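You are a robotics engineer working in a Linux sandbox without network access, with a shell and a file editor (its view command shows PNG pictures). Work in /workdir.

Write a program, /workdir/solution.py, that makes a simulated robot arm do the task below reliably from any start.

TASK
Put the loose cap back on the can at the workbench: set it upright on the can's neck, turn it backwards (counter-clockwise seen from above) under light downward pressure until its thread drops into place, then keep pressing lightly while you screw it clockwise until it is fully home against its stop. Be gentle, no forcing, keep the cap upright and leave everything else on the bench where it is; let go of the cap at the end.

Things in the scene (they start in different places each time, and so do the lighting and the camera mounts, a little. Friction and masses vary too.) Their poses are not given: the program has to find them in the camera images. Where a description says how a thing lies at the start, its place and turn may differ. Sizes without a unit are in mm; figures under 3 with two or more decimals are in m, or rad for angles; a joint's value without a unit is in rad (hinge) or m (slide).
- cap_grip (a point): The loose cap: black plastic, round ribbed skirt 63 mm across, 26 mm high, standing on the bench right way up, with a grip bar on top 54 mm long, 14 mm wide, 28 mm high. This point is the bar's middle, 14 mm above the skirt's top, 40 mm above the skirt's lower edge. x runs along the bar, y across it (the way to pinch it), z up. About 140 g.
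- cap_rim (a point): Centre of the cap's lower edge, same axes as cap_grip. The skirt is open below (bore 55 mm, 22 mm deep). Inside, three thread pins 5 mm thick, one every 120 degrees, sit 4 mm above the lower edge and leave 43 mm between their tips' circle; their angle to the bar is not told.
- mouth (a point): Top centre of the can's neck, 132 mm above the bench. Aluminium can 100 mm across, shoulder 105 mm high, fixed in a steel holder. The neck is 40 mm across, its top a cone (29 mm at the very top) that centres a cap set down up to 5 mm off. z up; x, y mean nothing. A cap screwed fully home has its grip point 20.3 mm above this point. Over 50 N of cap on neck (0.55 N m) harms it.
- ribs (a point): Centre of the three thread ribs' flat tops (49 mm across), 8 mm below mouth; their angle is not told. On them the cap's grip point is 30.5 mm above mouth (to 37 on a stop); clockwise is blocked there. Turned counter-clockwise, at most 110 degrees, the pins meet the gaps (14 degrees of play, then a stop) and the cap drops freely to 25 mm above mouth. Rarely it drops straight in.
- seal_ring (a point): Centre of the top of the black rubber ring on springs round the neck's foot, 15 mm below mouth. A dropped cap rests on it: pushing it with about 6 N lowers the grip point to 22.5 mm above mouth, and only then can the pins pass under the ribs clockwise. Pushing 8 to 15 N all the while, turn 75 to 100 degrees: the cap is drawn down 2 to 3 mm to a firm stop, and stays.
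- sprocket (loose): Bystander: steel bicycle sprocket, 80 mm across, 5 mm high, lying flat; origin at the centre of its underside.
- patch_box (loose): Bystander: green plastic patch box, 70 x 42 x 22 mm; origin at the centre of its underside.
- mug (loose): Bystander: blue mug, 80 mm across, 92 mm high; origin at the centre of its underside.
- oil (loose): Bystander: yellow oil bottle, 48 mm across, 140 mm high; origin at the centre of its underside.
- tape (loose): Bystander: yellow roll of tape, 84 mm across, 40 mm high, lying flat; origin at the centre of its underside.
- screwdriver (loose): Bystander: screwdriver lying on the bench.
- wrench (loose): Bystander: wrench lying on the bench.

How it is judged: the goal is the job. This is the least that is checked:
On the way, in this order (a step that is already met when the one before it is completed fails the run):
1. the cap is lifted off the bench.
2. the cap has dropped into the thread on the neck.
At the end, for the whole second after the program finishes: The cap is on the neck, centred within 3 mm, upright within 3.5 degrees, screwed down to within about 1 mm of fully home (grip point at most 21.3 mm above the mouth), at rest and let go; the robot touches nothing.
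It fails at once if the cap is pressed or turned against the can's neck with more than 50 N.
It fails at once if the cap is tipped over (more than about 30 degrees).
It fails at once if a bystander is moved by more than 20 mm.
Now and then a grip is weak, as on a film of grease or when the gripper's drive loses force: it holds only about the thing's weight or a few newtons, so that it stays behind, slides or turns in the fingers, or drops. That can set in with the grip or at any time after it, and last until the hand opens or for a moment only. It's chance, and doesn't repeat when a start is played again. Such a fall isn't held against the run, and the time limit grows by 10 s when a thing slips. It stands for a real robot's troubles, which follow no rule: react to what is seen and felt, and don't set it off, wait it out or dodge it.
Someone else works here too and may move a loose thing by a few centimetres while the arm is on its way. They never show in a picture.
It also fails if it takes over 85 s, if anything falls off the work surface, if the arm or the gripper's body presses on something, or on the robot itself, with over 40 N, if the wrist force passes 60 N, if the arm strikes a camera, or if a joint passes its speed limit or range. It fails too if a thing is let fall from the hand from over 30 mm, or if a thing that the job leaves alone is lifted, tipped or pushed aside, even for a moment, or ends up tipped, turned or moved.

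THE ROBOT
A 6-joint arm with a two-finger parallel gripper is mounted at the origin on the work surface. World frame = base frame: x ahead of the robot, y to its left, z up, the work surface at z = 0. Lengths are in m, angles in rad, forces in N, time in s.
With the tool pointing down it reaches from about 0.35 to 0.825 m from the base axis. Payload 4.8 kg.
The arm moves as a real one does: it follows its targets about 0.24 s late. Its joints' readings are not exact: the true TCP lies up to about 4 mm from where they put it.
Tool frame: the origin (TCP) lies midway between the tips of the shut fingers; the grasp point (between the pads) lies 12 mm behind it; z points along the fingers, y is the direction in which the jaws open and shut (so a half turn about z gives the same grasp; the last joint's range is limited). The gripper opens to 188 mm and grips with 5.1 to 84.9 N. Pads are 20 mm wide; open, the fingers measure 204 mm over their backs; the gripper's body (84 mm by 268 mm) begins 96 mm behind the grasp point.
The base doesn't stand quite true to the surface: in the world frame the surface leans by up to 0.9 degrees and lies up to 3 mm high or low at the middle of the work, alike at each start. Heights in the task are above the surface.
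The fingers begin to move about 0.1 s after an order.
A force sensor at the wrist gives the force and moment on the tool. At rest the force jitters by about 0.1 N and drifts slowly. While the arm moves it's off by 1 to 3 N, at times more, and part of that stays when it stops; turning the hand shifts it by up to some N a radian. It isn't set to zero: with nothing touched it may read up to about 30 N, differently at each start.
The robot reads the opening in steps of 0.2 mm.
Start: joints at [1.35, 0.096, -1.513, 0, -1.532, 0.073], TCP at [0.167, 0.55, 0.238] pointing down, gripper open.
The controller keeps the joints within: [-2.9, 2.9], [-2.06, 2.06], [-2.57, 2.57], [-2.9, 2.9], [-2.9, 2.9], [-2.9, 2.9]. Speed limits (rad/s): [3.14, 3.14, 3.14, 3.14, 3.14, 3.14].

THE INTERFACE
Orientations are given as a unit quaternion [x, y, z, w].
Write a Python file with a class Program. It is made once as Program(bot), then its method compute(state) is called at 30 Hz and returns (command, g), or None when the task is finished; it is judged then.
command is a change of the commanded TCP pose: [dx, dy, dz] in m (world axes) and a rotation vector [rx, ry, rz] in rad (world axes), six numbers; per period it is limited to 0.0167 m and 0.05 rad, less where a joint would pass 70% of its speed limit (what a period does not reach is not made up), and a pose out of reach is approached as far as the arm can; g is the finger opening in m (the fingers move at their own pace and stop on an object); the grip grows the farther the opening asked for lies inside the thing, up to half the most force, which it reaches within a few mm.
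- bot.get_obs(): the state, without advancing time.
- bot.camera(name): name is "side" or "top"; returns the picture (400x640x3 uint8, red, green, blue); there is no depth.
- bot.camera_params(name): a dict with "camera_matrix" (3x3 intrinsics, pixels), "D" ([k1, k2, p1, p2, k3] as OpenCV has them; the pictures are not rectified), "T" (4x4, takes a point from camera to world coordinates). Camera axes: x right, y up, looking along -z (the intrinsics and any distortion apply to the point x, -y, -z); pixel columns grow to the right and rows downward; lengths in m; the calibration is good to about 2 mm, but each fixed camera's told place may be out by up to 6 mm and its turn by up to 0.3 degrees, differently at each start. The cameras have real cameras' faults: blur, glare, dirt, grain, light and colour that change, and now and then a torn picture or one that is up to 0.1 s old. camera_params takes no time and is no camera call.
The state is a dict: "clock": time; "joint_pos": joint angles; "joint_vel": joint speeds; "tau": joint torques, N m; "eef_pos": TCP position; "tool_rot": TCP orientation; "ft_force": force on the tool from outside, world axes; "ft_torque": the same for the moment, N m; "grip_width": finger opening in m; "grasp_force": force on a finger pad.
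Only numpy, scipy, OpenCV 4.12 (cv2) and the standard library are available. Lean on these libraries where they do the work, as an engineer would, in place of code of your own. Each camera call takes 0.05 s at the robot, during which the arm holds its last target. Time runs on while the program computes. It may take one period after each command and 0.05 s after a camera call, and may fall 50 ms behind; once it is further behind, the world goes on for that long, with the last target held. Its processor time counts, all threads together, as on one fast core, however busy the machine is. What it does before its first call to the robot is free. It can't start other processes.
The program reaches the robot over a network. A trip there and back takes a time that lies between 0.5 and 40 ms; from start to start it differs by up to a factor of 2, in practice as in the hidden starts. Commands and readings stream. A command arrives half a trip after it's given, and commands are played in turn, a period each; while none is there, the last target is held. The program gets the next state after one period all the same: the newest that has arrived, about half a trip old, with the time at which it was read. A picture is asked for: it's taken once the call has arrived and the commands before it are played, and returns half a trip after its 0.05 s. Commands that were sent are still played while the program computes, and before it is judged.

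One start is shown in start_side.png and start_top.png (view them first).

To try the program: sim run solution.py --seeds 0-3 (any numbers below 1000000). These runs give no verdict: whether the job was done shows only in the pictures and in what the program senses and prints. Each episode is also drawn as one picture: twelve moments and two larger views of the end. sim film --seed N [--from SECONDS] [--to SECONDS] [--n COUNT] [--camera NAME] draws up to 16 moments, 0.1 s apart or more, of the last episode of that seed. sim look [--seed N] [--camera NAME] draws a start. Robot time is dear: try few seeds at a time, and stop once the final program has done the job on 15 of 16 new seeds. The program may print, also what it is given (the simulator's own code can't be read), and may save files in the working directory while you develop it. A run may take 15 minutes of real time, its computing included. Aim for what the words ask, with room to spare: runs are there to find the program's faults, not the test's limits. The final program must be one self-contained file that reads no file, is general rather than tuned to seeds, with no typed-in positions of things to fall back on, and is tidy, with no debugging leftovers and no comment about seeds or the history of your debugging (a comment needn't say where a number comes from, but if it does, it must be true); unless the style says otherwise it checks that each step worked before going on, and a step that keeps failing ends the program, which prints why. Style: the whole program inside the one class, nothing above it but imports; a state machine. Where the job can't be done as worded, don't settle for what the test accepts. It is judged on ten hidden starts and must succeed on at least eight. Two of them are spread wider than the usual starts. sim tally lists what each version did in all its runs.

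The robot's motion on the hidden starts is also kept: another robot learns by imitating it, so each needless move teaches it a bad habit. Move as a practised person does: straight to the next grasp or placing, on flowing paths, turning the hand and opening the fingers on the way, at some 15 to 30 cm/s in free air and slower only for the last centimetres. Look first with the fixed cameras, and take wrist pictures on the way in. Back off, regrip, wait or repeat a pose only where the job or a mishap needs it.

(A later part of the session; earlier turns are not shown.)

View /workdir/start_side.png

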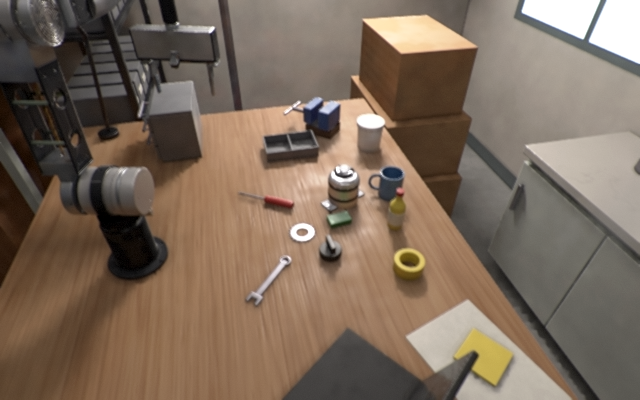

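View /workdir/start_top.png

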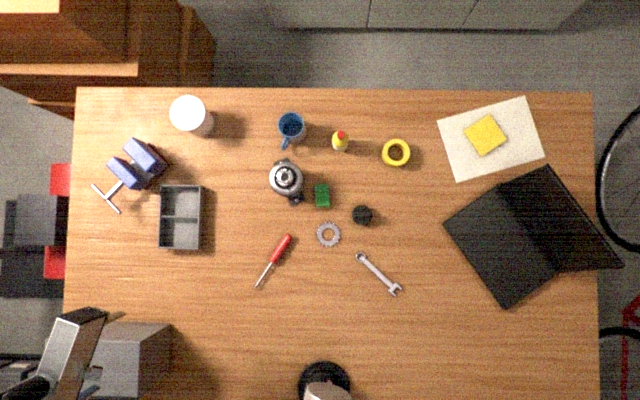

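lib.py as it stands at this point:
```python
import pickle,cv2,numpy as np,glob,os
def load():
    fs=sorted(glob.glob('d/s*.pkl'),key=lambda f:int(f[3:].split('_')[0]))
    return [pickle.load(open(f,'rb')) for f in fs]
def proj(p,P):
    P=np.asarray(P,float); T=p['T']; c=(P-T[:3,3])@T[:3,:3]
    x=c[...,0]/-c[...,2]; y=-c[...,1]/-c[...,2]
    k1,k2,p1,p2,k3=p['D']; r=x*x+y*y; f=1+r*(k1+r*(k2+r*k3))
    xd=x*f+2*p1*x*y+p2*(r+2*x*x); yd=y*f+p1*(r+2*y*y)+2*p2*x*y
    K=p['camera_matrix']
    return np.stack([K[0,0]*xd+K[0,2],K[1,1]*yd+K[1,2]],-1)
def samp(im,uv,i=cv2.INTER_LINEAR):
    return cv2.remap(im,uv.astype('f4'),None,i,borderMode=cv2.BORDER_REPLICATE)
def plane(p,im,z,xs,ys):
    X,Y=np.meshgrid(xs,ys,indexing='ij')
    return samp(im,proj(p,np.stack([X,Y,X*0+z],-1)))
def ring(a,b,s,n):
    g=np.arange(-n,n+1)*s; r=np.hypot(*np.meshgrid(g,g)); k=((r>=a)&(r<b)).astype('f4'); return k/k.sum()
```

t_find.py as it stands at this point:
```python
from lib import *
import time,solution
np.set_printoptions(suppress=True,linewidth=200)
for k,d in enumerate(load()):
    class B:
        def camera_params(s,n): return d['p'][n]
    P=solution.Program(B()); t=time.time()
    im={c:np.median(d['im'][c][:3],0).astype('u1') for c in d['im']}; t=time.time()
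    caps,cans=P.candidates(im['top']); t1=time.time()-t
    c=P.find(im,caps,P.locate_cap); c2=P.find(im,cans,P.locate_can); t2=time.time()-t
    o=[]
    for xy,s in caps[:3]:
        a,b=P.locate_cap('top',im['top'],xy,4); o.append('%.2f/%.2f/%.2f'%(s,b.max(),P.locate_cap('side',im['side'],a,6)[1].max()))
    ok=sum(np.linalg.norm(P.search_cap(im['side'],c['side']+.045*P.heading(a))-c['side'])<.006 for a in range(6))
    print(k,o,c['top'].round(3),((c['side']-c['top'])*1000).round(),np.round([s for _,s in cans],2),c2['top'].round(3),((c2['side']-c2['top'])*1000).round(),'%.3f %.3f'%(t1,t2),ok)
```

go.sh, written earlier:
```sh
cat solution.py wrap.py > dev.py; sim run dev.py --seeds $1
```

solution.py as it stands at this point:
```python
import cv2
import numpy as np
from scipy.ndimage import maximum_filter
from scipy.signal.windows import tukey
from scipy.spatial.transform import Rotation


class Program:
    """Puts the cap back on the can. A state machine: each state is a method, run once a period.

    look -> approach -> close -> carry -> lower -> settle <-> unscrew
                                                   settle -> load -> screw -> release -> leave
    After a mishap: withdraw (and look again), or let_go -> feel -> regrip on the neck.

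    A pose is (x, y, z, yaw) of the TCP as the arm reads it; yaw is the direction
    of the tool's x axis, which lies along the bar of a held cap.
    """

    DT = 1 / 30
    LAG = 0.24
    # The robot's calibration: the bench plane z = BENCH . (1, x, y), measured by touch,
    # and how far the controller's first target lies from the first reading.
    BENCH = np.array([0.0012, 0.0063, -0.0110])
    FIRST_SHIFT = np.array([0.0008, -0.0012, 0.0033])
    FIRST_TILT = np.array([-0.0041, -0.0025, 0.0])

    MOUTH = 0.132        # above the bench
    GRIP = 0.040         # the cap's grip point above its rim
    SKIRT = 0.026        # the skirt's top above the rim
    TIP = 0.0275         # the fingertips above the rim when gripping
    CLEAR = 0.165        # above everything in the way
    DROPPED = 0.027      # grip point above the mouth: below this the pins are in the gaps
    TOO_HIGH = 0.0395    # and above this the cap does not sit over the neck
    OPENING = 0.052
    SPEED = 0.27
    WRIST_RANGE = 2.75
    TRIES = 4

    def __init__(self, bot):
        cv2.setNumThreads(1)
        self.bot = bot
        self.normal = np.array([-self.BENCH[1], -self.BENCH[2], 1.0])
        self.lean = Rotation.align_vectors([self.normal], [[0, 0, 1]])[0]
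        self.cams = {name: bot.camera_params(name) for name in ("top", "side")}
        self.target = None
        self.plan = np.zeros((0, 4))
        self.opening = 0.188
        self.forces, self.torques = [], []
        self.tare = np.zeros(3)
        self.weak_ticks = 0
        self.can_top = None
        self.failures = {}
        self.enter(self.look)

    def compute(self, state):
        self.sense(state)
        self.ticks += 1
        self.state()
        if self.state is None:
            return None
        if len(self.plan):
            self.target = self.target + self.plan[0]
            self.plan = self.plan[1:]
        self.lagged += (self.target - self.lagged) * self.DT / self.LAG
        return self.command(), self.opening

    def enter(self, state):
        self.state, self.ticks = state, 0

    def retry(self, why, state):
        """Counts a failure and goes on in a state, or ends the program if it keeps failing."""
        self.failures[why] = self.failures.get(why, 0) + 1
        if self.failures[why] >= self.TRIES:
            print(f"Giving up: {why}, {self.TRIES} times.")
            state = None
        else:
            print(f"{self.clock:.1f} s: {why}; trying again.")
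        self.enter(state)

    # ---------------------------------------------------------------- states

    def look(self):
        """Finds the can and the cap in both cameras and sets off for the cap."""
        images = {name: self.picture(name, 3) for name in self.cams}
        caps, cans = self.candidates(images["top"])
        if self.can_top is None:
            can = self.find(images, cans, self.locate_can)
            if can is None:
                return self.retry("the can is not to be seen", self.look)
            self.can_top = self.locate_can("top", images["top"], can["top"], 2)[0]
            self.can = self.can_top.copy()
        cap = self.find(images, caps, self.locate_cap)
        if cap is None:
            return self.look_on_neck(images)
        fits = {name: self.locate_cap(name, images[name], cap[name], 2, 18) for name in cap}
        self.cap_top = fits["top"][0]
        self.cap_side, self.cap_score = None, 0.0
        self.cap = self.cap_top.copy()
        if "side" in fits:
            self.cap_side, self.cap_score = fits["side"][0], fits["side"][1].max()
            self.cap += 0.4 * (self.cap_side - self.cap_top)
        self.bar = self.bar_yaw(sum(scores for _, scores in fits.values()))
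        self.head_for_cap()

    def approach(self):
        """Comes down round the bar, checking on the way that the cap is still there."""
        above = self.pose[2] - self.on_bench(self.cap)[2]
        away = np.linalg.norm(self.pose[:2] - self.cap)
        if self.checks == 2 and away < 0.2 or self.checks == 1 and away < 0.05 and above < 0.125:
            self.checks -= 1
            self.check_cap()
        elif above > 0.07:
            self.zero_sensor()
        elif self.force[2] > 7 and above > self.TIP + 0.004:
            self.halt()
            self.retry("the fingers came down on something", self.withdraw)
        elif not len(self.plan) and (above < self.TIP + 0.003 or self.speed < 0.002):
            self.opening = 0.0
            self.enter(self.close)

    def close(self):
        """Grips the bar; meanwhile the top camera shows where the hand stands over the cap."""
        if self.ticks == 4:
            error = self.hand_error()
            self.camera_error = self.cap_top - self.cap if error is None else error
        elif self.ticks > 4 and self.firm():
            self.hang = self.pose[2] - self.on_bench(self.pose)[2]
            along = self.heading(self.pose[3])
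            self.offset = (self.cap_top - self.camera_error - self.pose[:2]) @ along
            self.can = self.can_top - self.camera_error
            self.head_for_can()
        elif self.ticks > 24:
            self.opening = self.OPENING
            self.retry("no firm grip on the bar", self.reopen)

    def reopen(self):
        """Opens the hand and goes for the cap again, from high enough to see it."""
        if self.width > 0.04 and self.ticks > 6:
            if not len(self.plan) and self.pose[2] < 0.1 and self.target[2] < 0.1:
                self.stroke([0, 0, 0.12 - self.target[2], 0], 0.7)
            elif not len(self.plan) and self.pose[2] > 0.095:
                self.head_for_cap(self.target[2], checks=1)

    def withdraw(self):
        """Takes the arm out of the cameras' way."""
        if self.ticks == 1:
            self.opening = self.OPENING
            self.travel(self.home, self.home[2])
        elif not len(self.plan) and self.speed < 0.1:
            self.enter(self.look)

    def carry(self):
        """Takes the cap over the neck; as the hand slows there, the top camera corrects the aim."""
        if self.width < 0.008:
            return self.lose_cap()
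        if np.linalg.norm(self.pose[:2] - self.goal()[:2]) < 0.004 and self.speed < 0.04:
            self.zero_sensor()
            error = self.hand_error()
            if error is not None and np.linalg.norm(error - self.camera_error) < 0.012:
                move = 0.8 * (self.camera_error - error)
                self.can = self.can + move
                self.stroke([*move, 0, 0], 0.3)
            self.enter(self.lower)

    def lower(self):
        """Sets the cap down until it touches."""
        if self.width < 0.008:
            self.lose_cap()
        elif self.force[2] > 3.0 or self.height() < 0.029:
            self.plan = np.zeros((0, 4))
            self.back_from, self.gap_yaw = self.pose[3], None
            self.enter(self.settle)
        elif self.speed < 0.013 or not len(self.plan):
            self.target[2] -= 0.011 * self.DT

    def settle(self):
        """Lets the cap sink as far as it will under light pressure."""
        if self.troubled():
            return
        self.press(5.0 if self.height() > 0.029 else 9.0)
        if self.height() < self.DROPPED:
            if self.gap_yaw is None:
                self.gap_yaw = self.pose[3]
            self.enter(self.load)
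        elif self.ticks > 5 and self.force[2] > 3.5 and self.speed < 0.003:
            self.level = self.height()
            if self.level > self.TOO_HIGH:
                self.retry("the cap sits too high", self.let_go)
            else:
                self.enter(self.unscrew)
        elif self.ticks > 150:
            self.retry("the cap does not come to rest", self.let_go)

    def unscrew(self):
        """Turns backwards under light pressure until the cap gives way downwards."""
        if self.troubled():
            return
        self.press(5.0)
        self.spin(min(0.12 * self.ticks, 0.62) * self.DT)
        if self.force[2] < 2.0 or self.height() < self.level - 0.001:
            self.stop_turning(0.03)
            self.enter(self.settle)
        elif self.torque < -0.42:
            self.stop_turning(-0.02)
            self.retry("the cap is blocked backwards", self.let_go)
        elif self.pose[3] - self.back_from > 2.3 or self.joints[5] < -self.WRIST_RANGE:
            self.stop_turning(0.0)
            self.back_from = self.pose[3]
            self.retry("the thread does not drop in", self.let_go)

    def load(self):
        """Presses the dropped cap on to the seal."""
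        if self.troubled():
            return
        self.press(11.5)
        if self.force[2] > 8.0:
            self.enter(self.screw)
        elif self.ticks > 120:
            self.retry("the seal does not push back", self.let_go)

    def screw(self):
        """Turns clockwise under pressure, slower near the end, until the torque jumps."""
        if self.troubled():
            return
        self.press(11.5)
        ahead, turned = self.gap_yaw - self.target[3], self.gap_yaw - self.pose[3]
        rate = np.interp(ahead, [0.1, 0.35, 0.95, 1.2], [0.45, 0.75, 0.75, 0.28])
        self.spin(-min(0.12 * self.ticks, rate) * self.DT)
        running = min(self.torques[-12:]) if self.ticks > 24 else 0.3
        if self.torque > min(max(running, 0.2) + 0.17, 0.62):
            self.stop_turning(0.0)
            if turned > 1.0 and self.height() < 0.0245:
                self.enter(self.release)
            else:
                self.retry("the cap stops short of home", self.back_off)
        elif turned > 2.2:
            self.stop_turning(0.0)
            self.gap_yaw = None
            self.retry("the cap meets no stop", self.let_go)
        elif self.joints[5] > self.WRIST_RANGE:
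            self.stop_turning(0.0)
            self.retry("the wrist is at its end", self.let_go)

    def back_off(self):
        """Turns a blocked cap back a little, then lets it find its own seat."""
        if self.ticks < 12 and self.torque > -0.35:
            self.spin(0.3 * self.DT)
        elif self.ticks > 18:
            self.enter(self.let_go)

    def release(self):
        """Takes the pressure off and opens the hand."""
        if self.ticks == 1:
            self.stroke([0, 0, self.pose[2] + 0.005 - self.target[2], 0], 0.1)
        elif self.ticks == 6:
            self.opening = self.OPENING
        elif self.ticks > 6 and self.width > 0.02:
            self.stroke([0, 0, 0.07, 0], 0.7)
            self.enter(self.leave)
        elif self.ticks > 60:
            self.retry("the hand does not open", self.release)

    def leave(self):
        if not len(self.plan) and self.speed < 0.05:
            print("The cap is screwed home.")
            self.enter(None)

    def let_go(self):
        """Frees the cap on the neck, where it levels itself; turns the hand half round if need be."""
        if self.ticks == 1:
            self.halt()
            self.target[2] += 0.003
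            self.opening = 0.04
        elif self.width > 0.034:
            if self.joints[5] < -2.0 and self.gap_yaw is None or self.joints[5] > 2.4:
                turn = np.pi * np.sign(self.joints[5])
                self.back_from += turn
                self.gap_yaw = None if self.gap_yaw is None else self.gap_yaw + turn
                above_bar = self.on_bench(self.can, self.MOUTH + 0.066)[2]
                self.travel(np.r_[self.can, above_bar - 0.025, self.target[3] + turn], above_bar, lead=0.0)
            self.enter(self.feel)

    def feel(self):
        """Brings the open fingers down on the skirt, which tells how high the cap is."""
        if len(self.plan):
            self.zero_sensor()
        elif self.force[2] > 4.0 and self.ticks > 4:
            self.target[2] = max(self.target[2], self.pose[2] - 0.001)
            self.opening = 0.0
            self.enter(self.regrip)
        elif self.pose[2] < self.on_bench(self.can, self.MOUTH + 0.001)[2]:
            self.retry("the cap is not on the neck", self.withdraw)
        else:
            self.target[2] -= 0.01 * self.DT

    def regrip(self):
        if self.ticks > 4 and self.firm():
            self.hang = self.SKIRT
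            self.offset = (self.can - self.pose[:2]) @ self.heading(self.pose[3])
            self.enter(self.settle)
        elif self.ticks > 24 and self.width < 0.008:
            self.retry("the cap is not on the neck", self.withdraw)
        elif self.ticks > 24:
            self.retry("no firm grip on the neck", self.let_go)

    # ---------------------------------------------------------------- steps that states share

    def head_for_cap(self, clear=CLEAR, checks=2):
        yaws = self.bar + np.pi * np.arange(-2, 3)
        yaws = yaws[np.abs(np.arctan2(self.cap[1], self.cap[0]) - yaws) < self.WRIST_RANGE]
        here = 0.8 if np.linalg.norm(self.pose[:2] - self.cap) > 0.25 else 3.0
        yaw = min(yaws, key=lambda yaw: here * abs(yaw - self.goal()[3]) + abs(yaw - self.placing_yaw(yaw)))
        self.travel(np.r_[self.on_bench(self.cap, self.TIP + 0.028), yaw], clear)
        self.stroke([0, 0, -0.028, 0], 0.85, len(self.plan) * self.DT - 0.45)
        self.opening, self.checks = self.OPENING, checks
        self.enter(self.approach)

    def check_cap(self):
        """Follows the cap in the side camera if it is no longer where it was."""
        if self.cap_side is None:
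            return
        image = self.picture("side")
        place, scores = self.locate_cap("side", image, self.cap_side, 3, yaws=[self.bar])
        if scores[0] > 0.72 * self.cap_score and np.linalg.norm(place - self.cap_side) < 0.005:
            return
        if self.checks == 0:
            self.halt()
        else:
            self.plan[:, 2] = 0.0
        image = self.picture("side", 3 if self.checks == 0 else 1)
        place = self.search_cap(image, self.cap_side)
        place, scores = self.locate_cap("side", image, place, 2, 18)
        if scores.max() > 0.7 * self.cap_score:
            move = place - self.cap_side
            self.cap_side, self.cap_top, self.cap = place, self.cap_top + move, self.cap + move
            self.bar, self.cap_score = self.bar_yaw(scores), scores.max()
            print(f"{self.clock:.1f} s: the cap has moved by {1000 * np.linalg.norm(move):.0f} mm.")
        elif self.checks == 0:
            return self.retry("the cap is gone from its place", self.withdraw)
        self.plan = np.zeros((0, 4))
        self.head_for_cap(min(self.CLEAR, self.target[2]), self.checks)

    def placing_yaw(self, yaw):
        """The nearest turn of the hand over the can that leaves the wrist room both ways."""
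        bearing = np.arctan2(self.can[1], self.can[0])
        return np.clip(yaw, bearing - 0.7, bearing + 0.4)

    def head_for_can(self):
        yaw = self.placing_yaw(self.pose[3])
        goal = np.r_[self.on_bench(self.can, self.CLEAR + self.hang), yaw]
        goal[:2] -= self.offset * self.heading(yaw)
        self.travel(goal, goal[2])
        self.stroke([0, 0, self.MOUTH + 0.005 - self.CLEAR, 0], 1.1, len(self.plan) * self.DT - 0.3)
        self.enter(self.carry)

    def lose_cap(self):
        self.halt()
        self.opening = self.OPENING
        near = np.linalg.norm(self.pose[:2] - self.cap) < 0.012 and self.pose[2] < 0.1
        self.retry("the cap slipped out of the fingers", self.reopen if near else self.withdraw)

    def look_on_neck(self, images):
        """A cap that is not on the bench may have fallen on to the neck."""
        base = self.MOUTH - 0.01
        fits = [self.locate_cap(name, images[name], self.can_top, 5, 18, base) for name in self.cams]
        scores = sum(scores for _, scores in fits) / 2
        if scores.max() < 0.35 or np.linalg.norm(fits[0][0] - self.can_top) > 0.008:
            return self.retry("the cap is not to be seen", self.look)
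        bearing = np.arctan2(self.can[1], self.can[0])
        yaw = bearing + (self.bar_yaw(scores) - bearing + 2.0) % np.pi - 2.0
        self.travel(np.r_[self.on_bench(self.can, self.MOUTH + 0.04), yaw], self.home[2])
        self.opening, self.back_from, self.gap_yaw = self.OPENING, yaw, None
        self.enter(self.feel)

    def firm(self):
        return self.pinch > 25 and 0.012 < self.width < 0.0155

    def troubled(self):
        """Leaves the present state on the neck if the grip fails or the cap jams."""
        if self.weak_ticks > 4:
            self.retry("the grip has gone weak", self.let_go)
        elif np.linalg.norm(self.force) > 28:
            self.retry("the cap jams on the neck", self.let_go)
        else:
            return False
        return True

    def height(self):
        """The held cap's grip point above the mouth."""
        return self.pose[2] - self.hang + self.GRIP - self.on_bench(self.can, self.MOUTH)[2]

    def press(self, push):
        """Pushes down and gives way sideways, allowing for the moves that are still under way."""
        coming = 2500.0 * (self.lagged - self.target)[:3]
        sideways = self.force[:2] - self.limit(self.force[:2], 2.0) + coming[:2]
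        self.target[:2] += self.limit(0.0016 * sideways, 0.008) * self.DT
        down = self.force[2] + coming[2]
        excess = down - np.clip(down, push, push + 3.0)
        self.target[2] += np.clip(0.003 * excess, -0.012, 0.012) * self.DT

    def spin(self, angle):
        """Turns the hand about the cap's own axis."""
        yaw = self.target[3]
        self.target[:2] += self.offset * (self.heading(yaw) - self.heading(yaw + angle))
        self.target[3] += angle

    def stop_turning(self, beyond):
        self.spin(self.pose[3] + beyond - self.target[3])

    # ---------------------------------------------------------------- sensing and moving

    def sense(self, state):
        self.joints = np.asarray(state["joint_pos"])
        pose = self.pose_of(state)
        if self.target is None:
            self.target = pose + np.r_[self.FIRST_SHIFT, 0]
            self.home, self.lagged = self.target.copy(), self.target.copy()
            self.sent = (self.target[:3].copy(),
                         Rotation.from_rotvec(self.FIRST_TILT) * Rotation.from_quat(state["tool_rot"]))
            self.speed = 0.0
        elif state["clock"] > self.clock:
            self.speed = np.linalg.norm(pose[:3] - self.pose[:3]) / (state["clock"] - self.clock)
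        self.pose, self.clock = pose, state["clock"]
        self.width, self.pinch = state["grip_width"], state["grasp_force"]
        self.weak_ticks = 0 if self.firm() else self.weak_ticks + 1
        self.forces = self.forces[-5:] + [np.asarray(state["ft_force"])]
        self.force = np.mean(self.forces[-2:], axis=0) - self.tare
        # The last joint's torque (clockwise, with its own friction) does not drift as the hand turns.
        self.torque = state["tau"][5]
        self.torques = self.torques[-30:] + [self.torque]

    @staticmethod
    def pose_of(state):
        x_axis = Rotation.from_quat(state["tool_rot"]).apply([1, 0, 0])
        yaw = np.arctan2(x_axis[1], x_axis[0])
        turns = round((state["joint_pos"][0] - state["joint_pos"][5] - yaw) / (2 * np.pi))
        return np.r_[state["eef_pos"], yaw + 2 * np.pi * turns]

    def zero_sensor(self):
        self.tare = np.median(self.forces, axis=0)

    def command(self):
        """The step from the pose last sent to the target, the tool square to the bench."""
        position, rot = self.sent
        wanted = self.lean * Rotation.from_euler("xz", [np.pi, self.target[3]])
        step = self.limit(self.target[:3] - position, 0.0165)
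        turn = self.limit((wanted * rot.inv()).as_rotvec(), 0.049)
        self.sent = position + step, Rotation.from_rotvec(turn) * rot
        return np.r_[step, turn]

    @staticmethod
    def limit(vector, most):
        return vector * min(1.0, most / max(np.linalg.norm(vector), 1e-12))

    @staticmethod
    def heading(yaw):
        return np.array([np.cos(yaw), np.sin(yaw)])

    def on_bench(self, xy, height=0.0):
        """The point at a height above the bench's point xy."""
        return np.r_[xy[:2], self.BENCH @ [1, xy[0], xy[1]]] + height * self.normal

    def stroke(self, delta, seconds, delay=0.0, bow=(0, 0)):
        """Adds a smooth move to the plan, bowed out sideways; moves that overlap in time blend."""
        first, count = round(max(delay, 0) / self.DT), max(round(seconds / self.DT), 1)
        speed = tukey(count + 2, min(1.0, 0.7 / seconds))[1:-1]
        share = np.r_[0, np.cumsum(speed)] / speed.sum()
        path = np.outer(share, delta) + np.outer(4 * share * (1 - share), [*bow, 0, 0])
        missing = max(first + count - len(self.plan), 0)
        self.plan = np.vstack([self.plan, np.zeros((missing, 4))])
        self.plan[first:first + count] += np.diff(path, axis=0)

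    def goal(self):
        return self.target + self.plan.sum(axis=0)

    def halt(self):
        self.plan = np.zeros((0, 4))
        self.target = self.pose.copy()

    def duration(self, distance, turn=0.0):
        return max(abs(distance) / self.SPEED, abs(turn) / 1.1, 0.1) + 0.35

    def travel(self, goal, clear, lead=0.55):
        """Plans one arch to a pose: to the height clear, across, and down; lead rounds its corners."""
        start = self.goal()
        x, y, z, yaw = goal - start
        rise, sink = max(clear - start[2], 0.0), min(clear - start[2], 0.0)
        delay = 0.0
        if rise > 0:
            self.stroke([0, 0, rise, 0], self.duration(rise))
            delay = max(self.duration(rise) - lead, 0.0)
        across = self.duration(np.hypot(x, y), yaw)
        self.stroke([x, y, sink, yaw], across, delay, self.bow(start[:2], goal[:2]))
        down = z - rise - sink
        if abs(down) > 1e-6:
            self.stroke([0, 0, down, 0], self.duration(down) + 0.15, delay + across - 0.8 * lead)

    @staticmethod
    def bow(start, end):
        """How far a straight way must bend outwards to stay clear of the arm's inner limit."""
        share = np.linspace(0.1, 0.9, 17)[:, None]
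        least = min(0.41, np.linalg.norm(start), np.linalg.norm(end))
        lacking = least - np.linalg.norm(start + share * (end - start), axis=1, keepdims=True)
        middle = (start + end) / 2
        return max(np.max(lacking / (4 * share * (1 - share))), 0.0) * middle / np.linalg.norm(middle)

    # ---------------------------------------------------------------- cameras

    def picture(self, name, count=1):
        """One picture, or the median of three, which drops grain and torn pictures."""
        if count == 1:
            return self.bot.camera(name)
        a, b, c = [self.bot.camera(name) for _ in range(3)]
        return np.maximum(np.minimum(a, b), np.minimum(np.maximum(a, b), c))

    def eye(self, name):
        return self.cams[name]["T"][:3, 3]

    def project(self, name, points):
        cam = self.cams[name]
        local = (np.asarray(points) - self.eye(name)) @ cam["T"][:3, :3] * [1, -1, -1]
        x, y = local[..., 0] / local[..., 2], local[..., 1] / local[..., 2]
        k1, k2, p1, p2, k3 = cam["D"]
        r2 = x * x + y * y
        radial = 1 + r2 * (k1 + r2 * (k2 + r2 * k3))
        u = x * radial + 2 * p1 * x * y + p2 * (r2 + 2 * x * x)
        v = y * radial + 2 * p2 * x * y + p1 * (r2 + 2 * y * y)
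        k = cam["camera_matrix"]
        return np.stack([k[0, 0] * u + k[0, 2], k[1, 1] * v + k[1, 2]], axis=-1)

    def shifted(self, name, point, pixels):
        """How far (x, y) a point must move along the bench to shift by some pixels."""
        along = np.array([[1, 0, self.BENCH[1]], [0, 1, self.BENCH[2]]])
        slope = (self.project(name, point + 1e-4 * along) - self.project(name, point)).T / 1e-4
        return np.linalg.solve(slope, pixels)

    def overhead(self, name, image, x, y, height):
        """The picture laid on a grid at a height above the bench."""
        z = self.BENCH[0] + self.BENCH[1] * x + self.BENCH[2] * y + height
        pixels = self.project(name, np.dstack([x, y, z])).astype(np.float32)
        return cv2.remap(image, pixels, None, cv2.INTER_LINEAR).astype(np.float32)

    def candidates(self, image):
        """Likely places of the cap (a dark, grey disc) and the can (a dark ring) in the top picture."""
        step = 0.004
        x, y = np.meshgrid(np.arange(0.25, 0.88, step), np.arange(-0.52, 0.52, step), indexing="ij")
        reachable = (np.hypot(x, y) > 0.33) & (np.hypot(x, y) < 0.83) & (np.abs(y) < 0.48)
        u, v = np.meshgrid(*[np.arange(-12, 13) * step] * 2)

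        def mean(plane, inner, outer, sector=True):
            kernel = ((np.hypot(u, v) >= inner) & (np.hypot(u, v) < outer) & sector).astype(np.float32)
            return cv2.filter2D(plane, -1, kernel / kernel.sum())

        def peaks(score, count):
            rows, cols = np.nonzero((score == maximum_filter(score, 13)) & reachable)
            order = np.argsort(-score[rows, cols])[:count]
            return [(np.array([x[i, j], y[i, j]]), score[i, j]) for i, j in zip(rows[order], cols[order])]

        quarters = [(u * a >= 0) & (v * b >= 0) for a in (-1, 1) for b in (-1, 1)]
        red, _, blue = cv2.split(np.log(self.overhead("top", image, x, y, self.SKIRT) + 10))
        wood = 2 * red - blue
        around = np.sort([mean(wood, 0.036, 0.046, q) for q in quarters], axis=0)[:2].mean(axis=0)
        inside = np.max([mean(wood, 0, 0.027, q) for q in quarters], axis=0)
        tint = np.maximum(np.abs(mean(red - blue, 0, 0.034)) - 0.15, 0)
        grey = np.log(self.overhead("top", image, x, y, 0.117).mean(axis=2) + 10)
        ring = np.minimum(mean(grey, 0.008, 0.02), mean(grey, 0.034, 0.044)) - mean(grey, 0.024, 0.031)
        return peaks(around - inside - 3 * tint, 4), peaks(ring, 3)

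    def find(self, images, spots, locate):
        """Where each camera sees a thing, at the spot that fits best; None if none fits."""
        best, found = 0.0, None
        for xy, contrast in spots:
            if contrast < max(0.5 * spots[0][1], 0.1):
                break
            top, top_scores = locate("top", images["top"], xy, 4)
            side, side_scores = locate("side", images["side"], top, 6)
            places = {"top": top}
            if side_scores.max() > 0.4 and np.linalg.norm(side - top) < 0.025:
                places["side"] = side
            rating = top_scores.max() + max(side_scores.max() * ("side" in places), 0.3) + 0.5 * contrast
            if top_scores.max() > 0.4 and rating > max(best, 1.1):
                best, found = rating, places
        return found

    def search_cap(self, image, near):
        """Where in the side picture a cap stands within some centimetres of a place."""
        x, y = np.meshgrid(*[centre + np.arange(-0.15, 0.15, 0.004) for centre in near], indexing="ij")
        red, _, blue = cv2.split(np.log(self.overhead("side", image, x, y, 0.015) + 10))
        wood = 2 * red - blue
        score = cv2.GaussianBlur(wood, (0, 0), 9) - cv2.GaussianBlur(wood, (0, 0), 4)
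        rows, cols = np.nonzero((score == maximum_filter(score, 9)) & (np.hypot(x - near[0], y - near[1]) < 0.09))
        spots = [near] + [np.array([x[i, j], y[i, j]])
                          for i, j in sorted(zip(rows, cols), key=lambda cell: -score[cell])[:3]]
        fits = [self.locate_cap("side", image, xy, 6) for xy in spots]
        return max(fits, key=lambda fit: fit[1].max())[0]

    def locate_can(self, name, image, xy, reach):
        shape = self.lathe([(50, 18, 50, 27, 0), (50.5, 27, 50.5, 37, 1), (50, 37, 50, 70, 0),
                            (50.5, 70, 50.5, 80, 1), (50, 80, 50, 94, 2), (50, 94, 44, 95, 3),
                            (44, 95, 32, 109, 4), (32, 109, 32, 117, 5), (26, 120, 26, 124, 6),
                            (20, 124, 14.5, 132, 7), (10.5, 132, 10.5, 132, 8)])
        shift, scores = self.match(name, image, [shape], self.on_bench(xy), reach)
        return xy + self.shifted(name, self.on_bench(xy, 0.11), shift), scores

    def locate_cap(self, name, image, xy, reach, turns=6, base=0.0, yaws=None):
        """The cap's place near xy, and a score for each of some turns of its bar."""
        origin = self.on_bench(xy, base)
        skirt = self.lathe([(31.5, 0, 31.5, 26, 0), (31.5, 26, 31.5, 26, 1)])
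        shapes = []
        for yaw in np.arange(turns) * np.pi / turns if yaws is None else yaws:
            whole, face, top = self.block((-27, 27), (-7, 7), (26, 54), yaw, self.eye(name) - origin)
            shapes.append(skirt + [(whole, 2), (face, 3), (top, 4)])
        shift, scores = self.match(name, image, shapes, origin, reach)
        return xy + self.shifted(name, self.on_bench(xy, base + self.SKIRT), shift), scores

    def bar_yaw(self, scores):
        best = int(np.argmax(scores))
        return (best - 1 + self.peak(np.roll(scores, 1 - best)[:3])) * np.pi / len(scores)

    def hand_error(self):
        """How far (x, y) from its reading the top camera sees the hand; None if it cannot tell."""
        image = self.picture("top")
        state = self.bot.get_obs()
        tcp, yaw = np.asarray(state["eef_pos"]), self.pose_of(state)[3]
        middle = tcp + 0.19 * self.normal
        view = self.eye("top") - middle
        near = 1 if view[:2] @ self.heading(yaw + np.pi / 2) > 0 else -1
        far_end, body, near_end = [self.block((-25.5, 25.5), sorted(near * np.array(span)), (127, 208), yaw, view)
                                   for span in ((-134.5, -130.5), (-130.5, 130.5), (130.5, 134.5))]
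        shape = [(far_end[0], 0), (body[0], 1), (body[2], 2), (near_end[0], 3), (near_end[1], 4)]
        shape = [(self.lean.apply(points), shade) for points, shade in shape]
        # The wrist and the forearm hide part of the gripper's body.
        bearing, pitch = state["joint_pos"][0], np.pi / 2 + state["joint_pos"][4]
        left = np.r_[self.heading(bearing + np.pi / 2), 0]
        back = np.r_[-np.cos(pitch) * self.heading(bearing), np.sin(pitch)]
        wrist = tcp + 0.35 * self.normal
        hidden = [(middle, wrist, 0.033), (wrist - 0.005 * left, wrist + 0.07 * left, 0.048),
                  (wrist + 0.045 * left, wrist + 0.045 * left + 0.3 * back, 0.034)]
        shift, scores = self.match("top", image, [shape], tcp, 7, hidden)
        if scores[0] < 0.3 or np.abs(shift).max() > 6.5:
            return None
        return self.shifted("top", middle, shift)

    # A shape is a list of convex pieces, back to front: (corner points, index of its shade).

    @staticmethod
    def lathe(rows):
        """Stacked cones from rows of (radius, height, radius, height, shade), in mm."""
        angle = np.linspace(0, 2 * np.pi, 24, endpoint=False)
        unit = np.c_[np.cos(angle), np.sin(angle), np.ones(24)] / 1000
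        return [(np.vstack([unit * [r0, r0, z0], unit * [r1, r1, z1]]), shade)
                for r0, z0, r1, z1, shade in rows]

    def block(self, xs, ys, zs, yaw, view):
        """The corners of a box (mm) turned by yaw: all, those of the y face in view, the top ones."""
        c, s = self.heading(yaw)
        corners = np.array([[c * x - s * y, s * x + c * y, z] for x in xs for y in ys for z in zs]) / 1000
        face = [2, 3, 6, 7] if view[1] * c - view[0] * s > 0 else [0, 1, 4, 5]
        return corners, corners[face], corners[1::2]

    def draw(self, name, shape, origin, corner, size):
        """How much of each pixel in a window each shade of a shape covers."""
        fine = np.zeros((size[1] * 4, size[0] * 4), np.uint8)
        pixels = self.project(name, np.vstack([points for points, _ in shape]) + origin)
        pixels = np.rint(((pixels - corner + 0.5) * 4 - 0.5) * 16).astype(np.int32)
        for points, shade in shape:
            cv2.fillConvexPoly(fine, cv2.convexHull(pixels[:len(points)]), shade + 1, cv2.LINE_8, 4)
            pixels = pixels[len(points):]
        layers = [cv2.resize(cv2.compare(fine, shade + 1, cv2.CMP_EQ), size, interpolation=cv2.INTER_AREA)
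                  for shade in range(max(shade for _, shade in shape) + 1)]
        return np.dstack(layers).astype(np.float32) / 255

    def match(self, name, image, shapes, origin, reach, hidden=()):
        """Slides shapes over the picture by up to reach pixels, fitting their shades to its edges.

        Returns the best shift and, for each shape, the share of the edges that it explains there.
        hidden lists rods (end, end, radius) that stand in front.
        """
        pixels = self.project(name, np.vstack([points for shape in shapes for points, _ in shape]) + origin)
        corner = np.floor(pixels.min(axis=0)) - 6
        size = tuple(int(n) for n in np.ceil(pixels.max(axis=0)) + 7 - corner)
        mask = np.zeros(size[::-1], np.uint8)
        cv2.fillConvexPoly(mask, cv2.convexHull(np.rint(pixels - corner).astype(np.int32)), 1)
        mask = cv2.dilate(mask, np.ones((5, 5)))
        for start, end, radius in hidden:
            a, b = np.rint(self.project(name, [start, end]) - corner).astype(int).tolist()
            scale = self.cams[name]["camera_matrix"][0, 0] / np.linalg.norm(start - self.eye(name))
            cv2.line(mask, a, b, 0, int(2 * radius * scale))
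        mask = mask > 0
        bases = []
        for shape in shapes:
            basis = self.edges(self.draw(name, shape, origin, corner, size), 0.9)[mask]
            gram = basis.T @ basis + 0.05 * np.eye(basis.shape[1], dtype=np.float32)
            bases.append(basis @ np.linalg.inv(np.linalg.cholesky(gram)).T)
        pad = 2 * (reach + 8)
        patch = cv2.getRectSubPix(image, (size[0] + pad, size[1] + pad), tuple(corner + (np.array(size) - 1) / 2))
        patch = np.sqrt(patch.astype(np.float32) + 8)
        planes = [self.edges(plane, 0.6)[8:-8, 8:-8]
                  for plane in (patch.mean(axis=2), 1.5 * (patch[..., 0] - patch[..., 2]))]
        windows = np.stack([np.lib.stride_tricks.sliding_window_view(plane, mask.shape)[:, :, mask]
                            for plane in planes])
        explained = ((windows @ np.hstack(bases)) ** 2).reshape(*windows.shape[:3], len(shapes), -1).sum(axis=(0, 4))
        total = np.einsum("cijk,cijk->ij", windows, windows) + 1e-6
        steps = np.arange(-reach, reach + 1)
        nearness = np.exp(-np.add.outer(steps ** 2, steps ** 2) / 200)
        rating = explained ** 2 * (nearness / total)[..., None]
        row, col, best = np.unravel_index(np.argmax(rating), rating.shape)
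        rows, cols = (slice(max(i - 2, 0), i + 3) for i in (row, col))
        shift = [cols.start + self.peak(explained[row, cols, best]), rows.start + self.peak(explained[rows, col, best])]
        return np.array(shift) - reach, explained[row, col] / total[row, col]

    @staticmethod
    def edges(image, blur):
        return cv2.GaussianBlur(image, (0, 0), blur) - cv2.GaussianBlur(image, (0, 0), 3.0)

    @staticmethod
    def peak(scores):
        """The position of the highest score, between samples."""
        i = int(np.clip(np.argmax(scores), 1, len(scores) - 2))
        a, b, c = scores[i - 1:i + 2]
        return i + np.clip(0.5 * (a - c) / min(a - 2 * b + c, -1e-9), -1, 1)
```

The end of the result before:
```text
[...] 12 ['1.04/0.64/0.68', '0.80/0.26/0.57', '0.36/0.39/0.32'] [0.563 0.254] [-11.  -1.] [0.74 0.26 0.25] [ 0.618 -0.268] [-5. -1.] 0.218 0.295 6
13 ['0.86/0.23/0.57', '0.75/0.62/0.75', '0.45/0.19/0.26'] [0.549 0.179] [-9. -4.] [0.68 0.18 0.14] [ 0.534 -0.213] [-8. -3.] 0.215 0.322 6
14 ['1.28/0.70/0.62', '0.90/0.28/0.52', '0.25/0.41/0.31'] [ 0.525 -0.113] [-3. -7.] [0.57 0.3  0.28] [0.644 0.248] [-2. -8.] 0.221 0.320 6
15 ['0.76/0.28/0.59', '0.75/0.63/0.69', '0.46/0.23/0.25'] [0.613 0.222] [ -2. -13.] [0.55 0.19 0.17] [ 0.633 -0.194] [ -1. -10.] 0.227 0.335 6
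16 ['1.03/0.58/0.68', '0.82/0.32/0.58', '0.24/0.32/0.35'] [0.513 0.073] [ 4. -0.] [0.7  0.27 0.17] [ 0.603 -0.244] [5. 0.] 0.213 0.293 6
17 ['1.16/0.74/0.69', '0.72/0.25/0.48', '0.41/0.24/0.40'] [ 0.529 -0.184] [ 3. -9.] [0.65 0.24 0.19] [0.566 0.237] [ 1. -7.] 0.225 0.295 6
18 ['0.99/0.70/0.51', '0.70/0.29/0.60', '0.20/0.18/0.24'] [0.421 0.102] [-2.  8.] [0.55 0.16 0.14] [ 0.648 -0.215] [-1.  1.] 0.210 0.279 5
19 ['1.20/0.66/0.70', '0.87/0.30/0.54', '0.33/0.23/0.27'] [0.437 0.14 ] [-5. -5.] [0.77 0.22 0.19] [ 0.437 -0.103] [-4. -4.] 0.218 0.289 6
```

```bash
cd /workdir; python3 - <<'E'
s=open('solution.py').read()
def rep(a,b):
    global s
    assert s.count(a)==1,a
    s=s.replace(a,b)
rep("can = self.find(images, cans, self.locate_can)","can = self.find(images, cans, self.locate_can, 0.0, 7)")
rep("""            self.can = self.can_top.copy()
        cap = self.find(images, caps, self.locate_cap)
""","""            self.can = self.can_top.copy()
            self.disparity = can.get("side", self.can_top) - self.can_top
        cap = self.find(images, caps, self.locate_cap, self.disparity, 3)
""")
rep("""def find(self, images, spots, locate):
        \"\"\"Where each camera sees a thing, at the spot that fits best; None if none fits.\"\"\"""",
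"""def find(self, images, spots, locate, disparity, reach):
        \"\"\"Where each camera sees a thing, at the spot that fits best; None if none fits.

        The side camera should see it disparity away from where the top camera does.
        \"\"\"""")
rep("""locate("side", images["side"], top, 6)""","""locate("side", images["side"], top + disparity, reach)""")
rep("np.linalg.norm(side - top) < 0.025","np.linalg.norm(side - top) < 0.03")
rep("""        self.bar = self.bar_yaw(sum""","""        self.last_view = images["side"]
        self.bar = self.bar_yaw(sum""")
rep("""        place, scores = self.locate_cap("side", image, self.cap_side, 3, yaws=[self.bar])
        if scores[0] > 0.72 * self.cap_score and np.linalg.norm(place - self.cap_side) < 0.005:
            return
""","""        if self.unmoved(image):
            return
""")
rep("""            self.bar, self.cap_score = self.bar_yaw(scores), scores.max()
""","""            self.bar, self.last_view = self.bar_yaw(scores), image
""")
rep("""    def search_cap(""","""    def unmoved(self, image):
        \"\"\"Whether the side picture still shows the cap as it was last seen.\"\"\"
        u, v = self.project("side", self.on_bench(self.cap_side, 0.02))
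        size = int(0.075 * self.cams["side"]["camera_matrix"][0, 0]
                   / np.linalg.norm(self.on_bench(self.cap_side) - self.eye("side")))
        before, now = [self.edges(np.sqrt(cv2.getRectSubPix(view[..., 0], (size + 24,) * 2, (u, v)) + np.float32(8)), 0.9)
                       for view in (self.last_view, image)]
        likeness = cv2.matchTemplate(now[9:-9, 9:-9], before[12:-12, 12:-12], cv2.TM_CCOEFF_NORMED)
        return likeness[3, 3] > 0.7 and likeness[3, 3] == likeness.max()

    def search_cap(""")
rep(", base=0.0, yaws=None):",", base=0.0):")
rep(" if yaws is None else yaws:",":")
open('solution.py','w').write(s)
s=open('wrap.py').read()
s=s.replace("    def match(","""    def unmoved(s,im):
        m=cv2.matchTemplate; z=[]
        def f(*a):
            z.append(m(*a)); return z[-1]
        cv2.matchTemplate=f; r=super().unmoved(im); cv2.matchTemplate=m
        print('check %.1f'%s.clock,r,'%.2f %.2f'%(z[0][3,3],z[0].max()),end='; '); return r
    def match(""")
open('wrap.py','w').write(s)
E
cat > t_find.py <<'E'
from lib import *
import time,solution
np.set_printoptions(suppress=True,linewidth=200)
for k,d in enumerate(load()):
    class B:
        i=0
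        def camera_params(s,n): return d['p'][n]
        def camera(s,n): s.i+=1; return d['im'][n][s.i%3]
    P=solution.Program(B()); P.compute(d['st'])
    y=[np.degrees(P.bar_yaw(P.locate_cap(c,P.picture(c,3),p,2,18)[1])).round() for c,p in(('top',P.cap_top),('side',P.cap_side))]
    print(k,P.cap_top.round(3),((P.cap_side-P.cap_top)*1000).round(),(P.disparity*1000).round(),round(P.cap_score,2),y,np.degrees(P.bar).round(),P.unmoved(d['im']['side'][0]),len(P.plan)/30,np.degrees(P.goal()[3]).round())
E
export OMP_NUM_THREADS=1 OPENBLAS_NUM_THREADS=1; python3 t_find.py; sh go.sh 4-6
```

```text
0 [ 0.475 -0.058] [-8. -6.] [-7. -0.] 0.6 [np.float32(147.0), np.float32(144.0)] 146.0 True 3.7 -34.0
1 [0.45  0.328] [  5. -19.] [  2. -18.] 0.55 [np.float32(60.0), np.float32(61.0)] 60.0 True 2.566666666666667 60.0
2 [ 0.653 -0.112] [ 1. -4.] [ 0. -1.] 0.66 [np.float32(94.0), np.float32(92.0)] 92.0 True 4.233333333333333 92.0
3 [0.571 0.164] [-1.  1.] [-0. -1.] 0.7 [np.float32(98.0), np.float32(96.0)] 96.0 True 3.2333333333333334 96.0
4 [0.47 0.15] [-1. -6.] [ 0. -0.] 0.74 [np.float32(174.0), np.float32(-3.0)] -4.0 True 3.033333333333333 -4.0
5 [0.659 0.2  ] [-2.  2.] [-2.  2.] 0.77 [np.float32(144.0), np.float32(138.0)] 142.0 True 3.4 -38.0
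6 [0.55  0.324] [-4.  2.] [-2.  3.] 0.62 [np.float32(13.0), np.float32(13.0)] 13.0 True 2.8333333333333335 13.0
7 [ 0.524 -0.109] [5. 3.] [5. 6.] 0.7 [np.float32(131.0), np.float32(133.0)] 132.0 True 3.966666666666667 132.0
8 [ 0.564 -0.257] [ -2. -10.] [-2. -8.] 0.72 [np.float32(131.0), np.float32(134.0)] 133.0 True 4.5 -47.0
9 [0.605 0.11 ] [-12.  -2.] [-12.  -2.] 0.79 [np.float32(125.0), np.float32(123.0)] 124.0 True 3.5 -56.0
10 [0.466 0.319] [6. 7.] [8. 2.] 0.68 [np.float32(91.0), np.float32(87.0)] 88.0 True 2.6 88.0
11 [ 0.57  -0.323] [-0.  2.] [-2. 13.] 0.72 [np.float32(135.0), np.float32(137.0)] 136.0 True 4.7 -44.0
12 [0.563 0.254] [-9. -1.] [-5. -1.] 0.71 [np.float32(132.0), np.float32(134.0)] 131.0 True 3.1 -49.0
13 [0.549 0.179] [-9. -5.] [-8. -3.] 0.77 [np.float32(100.0), np.float32(94.0)] 95.0 True 3.1666666666666665 95.0
14 [ 0.525 -0.114] [-2. -7.] [-2. -7.] 0.72 [np.float32(80.0), np.float32(80.0)] 80.0 True 3.966666666666667 80.0
15 [0.613 0.222] [ -2. -14.] [ -1. -10.] 0.77 [np.float32(38.0), np.float32(43.0)] 40.0 True 3.2333333333333334 40.0
16 [0.513 0.072] [4. 0.] [5. 0.] 0.75 [np.float32(47.0), np.float32(50.0)] 50.0 True 3.3666666666666667 50.0
17 [ 0.529 -0.184] [ 4. -9.] [ 2. -7.] 0.73 [np.float32(99.0), np.float32(98.0)] 98.0 True 4.233333333333333 98.0
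18 [0.421 0.102] [-2.  7.] [-1.  1.] 0.57 [np.float32(56.0), np.float32(50.0)] 52.0 True 3.1 52.0
19 [0.437 0.14 ] [-5. -4.] [-4. -4.] 0.71 [np.float32(118.0), np.float32(114.0)] 115.0 True 3.3666666666666667 -65.0
seed 4: ran (19.2 s, 0.24 s of it while the program computed)
  peaks (forces smoothed over 0.04 s; joint_speed as a share of its limit): {'wrist_N': 16.68, 'joint_speed': 0.45}
  printed:
    check 3.3 True 0.98 0.98; check 4.1 True 0.96 0.96; hand close [-4.9 -2.9] 0.81 yaw 92
    hand carry [-2.2 -2.1] 0.35 yaw 32
    9.4 s: the grip has gone weak; trying again.
    The cap is screwed home.
    18847 look@0.0(h0.0 y73) approach@0.6(h0.0 y73) close@5.0(h0.0 y92) carry@5.4(h-89.7 y92) lower@7.4(h66.5 y31) settle@9.4(h33.0 y31) let_go@9.4(h32.8 y31) feel@9.7(h31.9 y31) regrip@11.4(h21.3 y31) settle@11.7(h22.7 y31) load@11.7(h22.6 y31) screw@12.2(h20.8 y31) release@16.7(h18.6 y-73) leave@17.1(h19.7 y-72) a=3.4
seed 5: ran (18.52 s, 0.22 s of it while the program computed)
  peaks (forces smoothed over 0.04 s; joint_speed as a share of its limit): {'wrist_N': 14.73, 'joint_speed': 0.24}
  printed:
    check 2.4 True 1.00 1.00; check 3.2 True 0.99 0.99; hand close [-0.1 -0.2] 0.4 yaw 96
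    hand carry [-4.3 -0.3] 0.64 yaw 1
    The cap is screwed home.
    3773 look@0.0(h0.0 y73) approach@0.6(h0.0 y73) close@4.1(h0.0 y96) carry@4.4(h-95.5 y96) lower@7.0(h64.8 y1) settle@8.5(h37.3 y1) unscrew@9.7(h31.7 y1) settle@10.0(h30.7 y3) unscrew@10.3(h30.4 y5) settle@11.3(h29.1 y28) load@11.8(h26.4 y29) screw@12.4(h21.4 y29) release@16.0(h18.8 y-61) leave@16.4(h18.6 y-61) a=-0.8
seed 6: ran (20.01 s, 0.23 s of it while the program computed)
  peaks (forces smoothed over 0.04 s; joint_speed as a share of its limit): {'wrist_N': 15.17, 'joint_speed': 0.52}
  printed:
    check 3.1 True 1.00 1.00; check 4.0 True 0.98 0.98; hand close [-1.2 -4.3] 0.75 yaw 131
    hand carry [-4.2 -1.8] 0.58 yaw 51
    The cap is screwed home.
    8517 look@0.0(h0.0 y73) approach@0.6(h0.0 y73) close@4.8(h0.0 y131) carry@5.2(h-87.7 y131) lower@7.6(h64.4 y51) settle@9.0(h37.8 y51) unscrew@9.2(h37.4 y51) settle@10.3(h35.6 y78) unscrew@11.4(h32.0 y79) settle@12.1(h29.7 y93) load@12.8(h26.5 y94) screw@13.7(h20.1 y94) release@17.5(h18.9 y-1) leave@17.9(h18.5 y-1) a=2.3
seed 4 drawn, picture: /workdir/pics/film_28_4.png
seed 5 drawn, picture: /workdir/pics/film_28_5.png
seed 6 drawn, picture: /workdir/pics/film_28_6.png
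3 run
```

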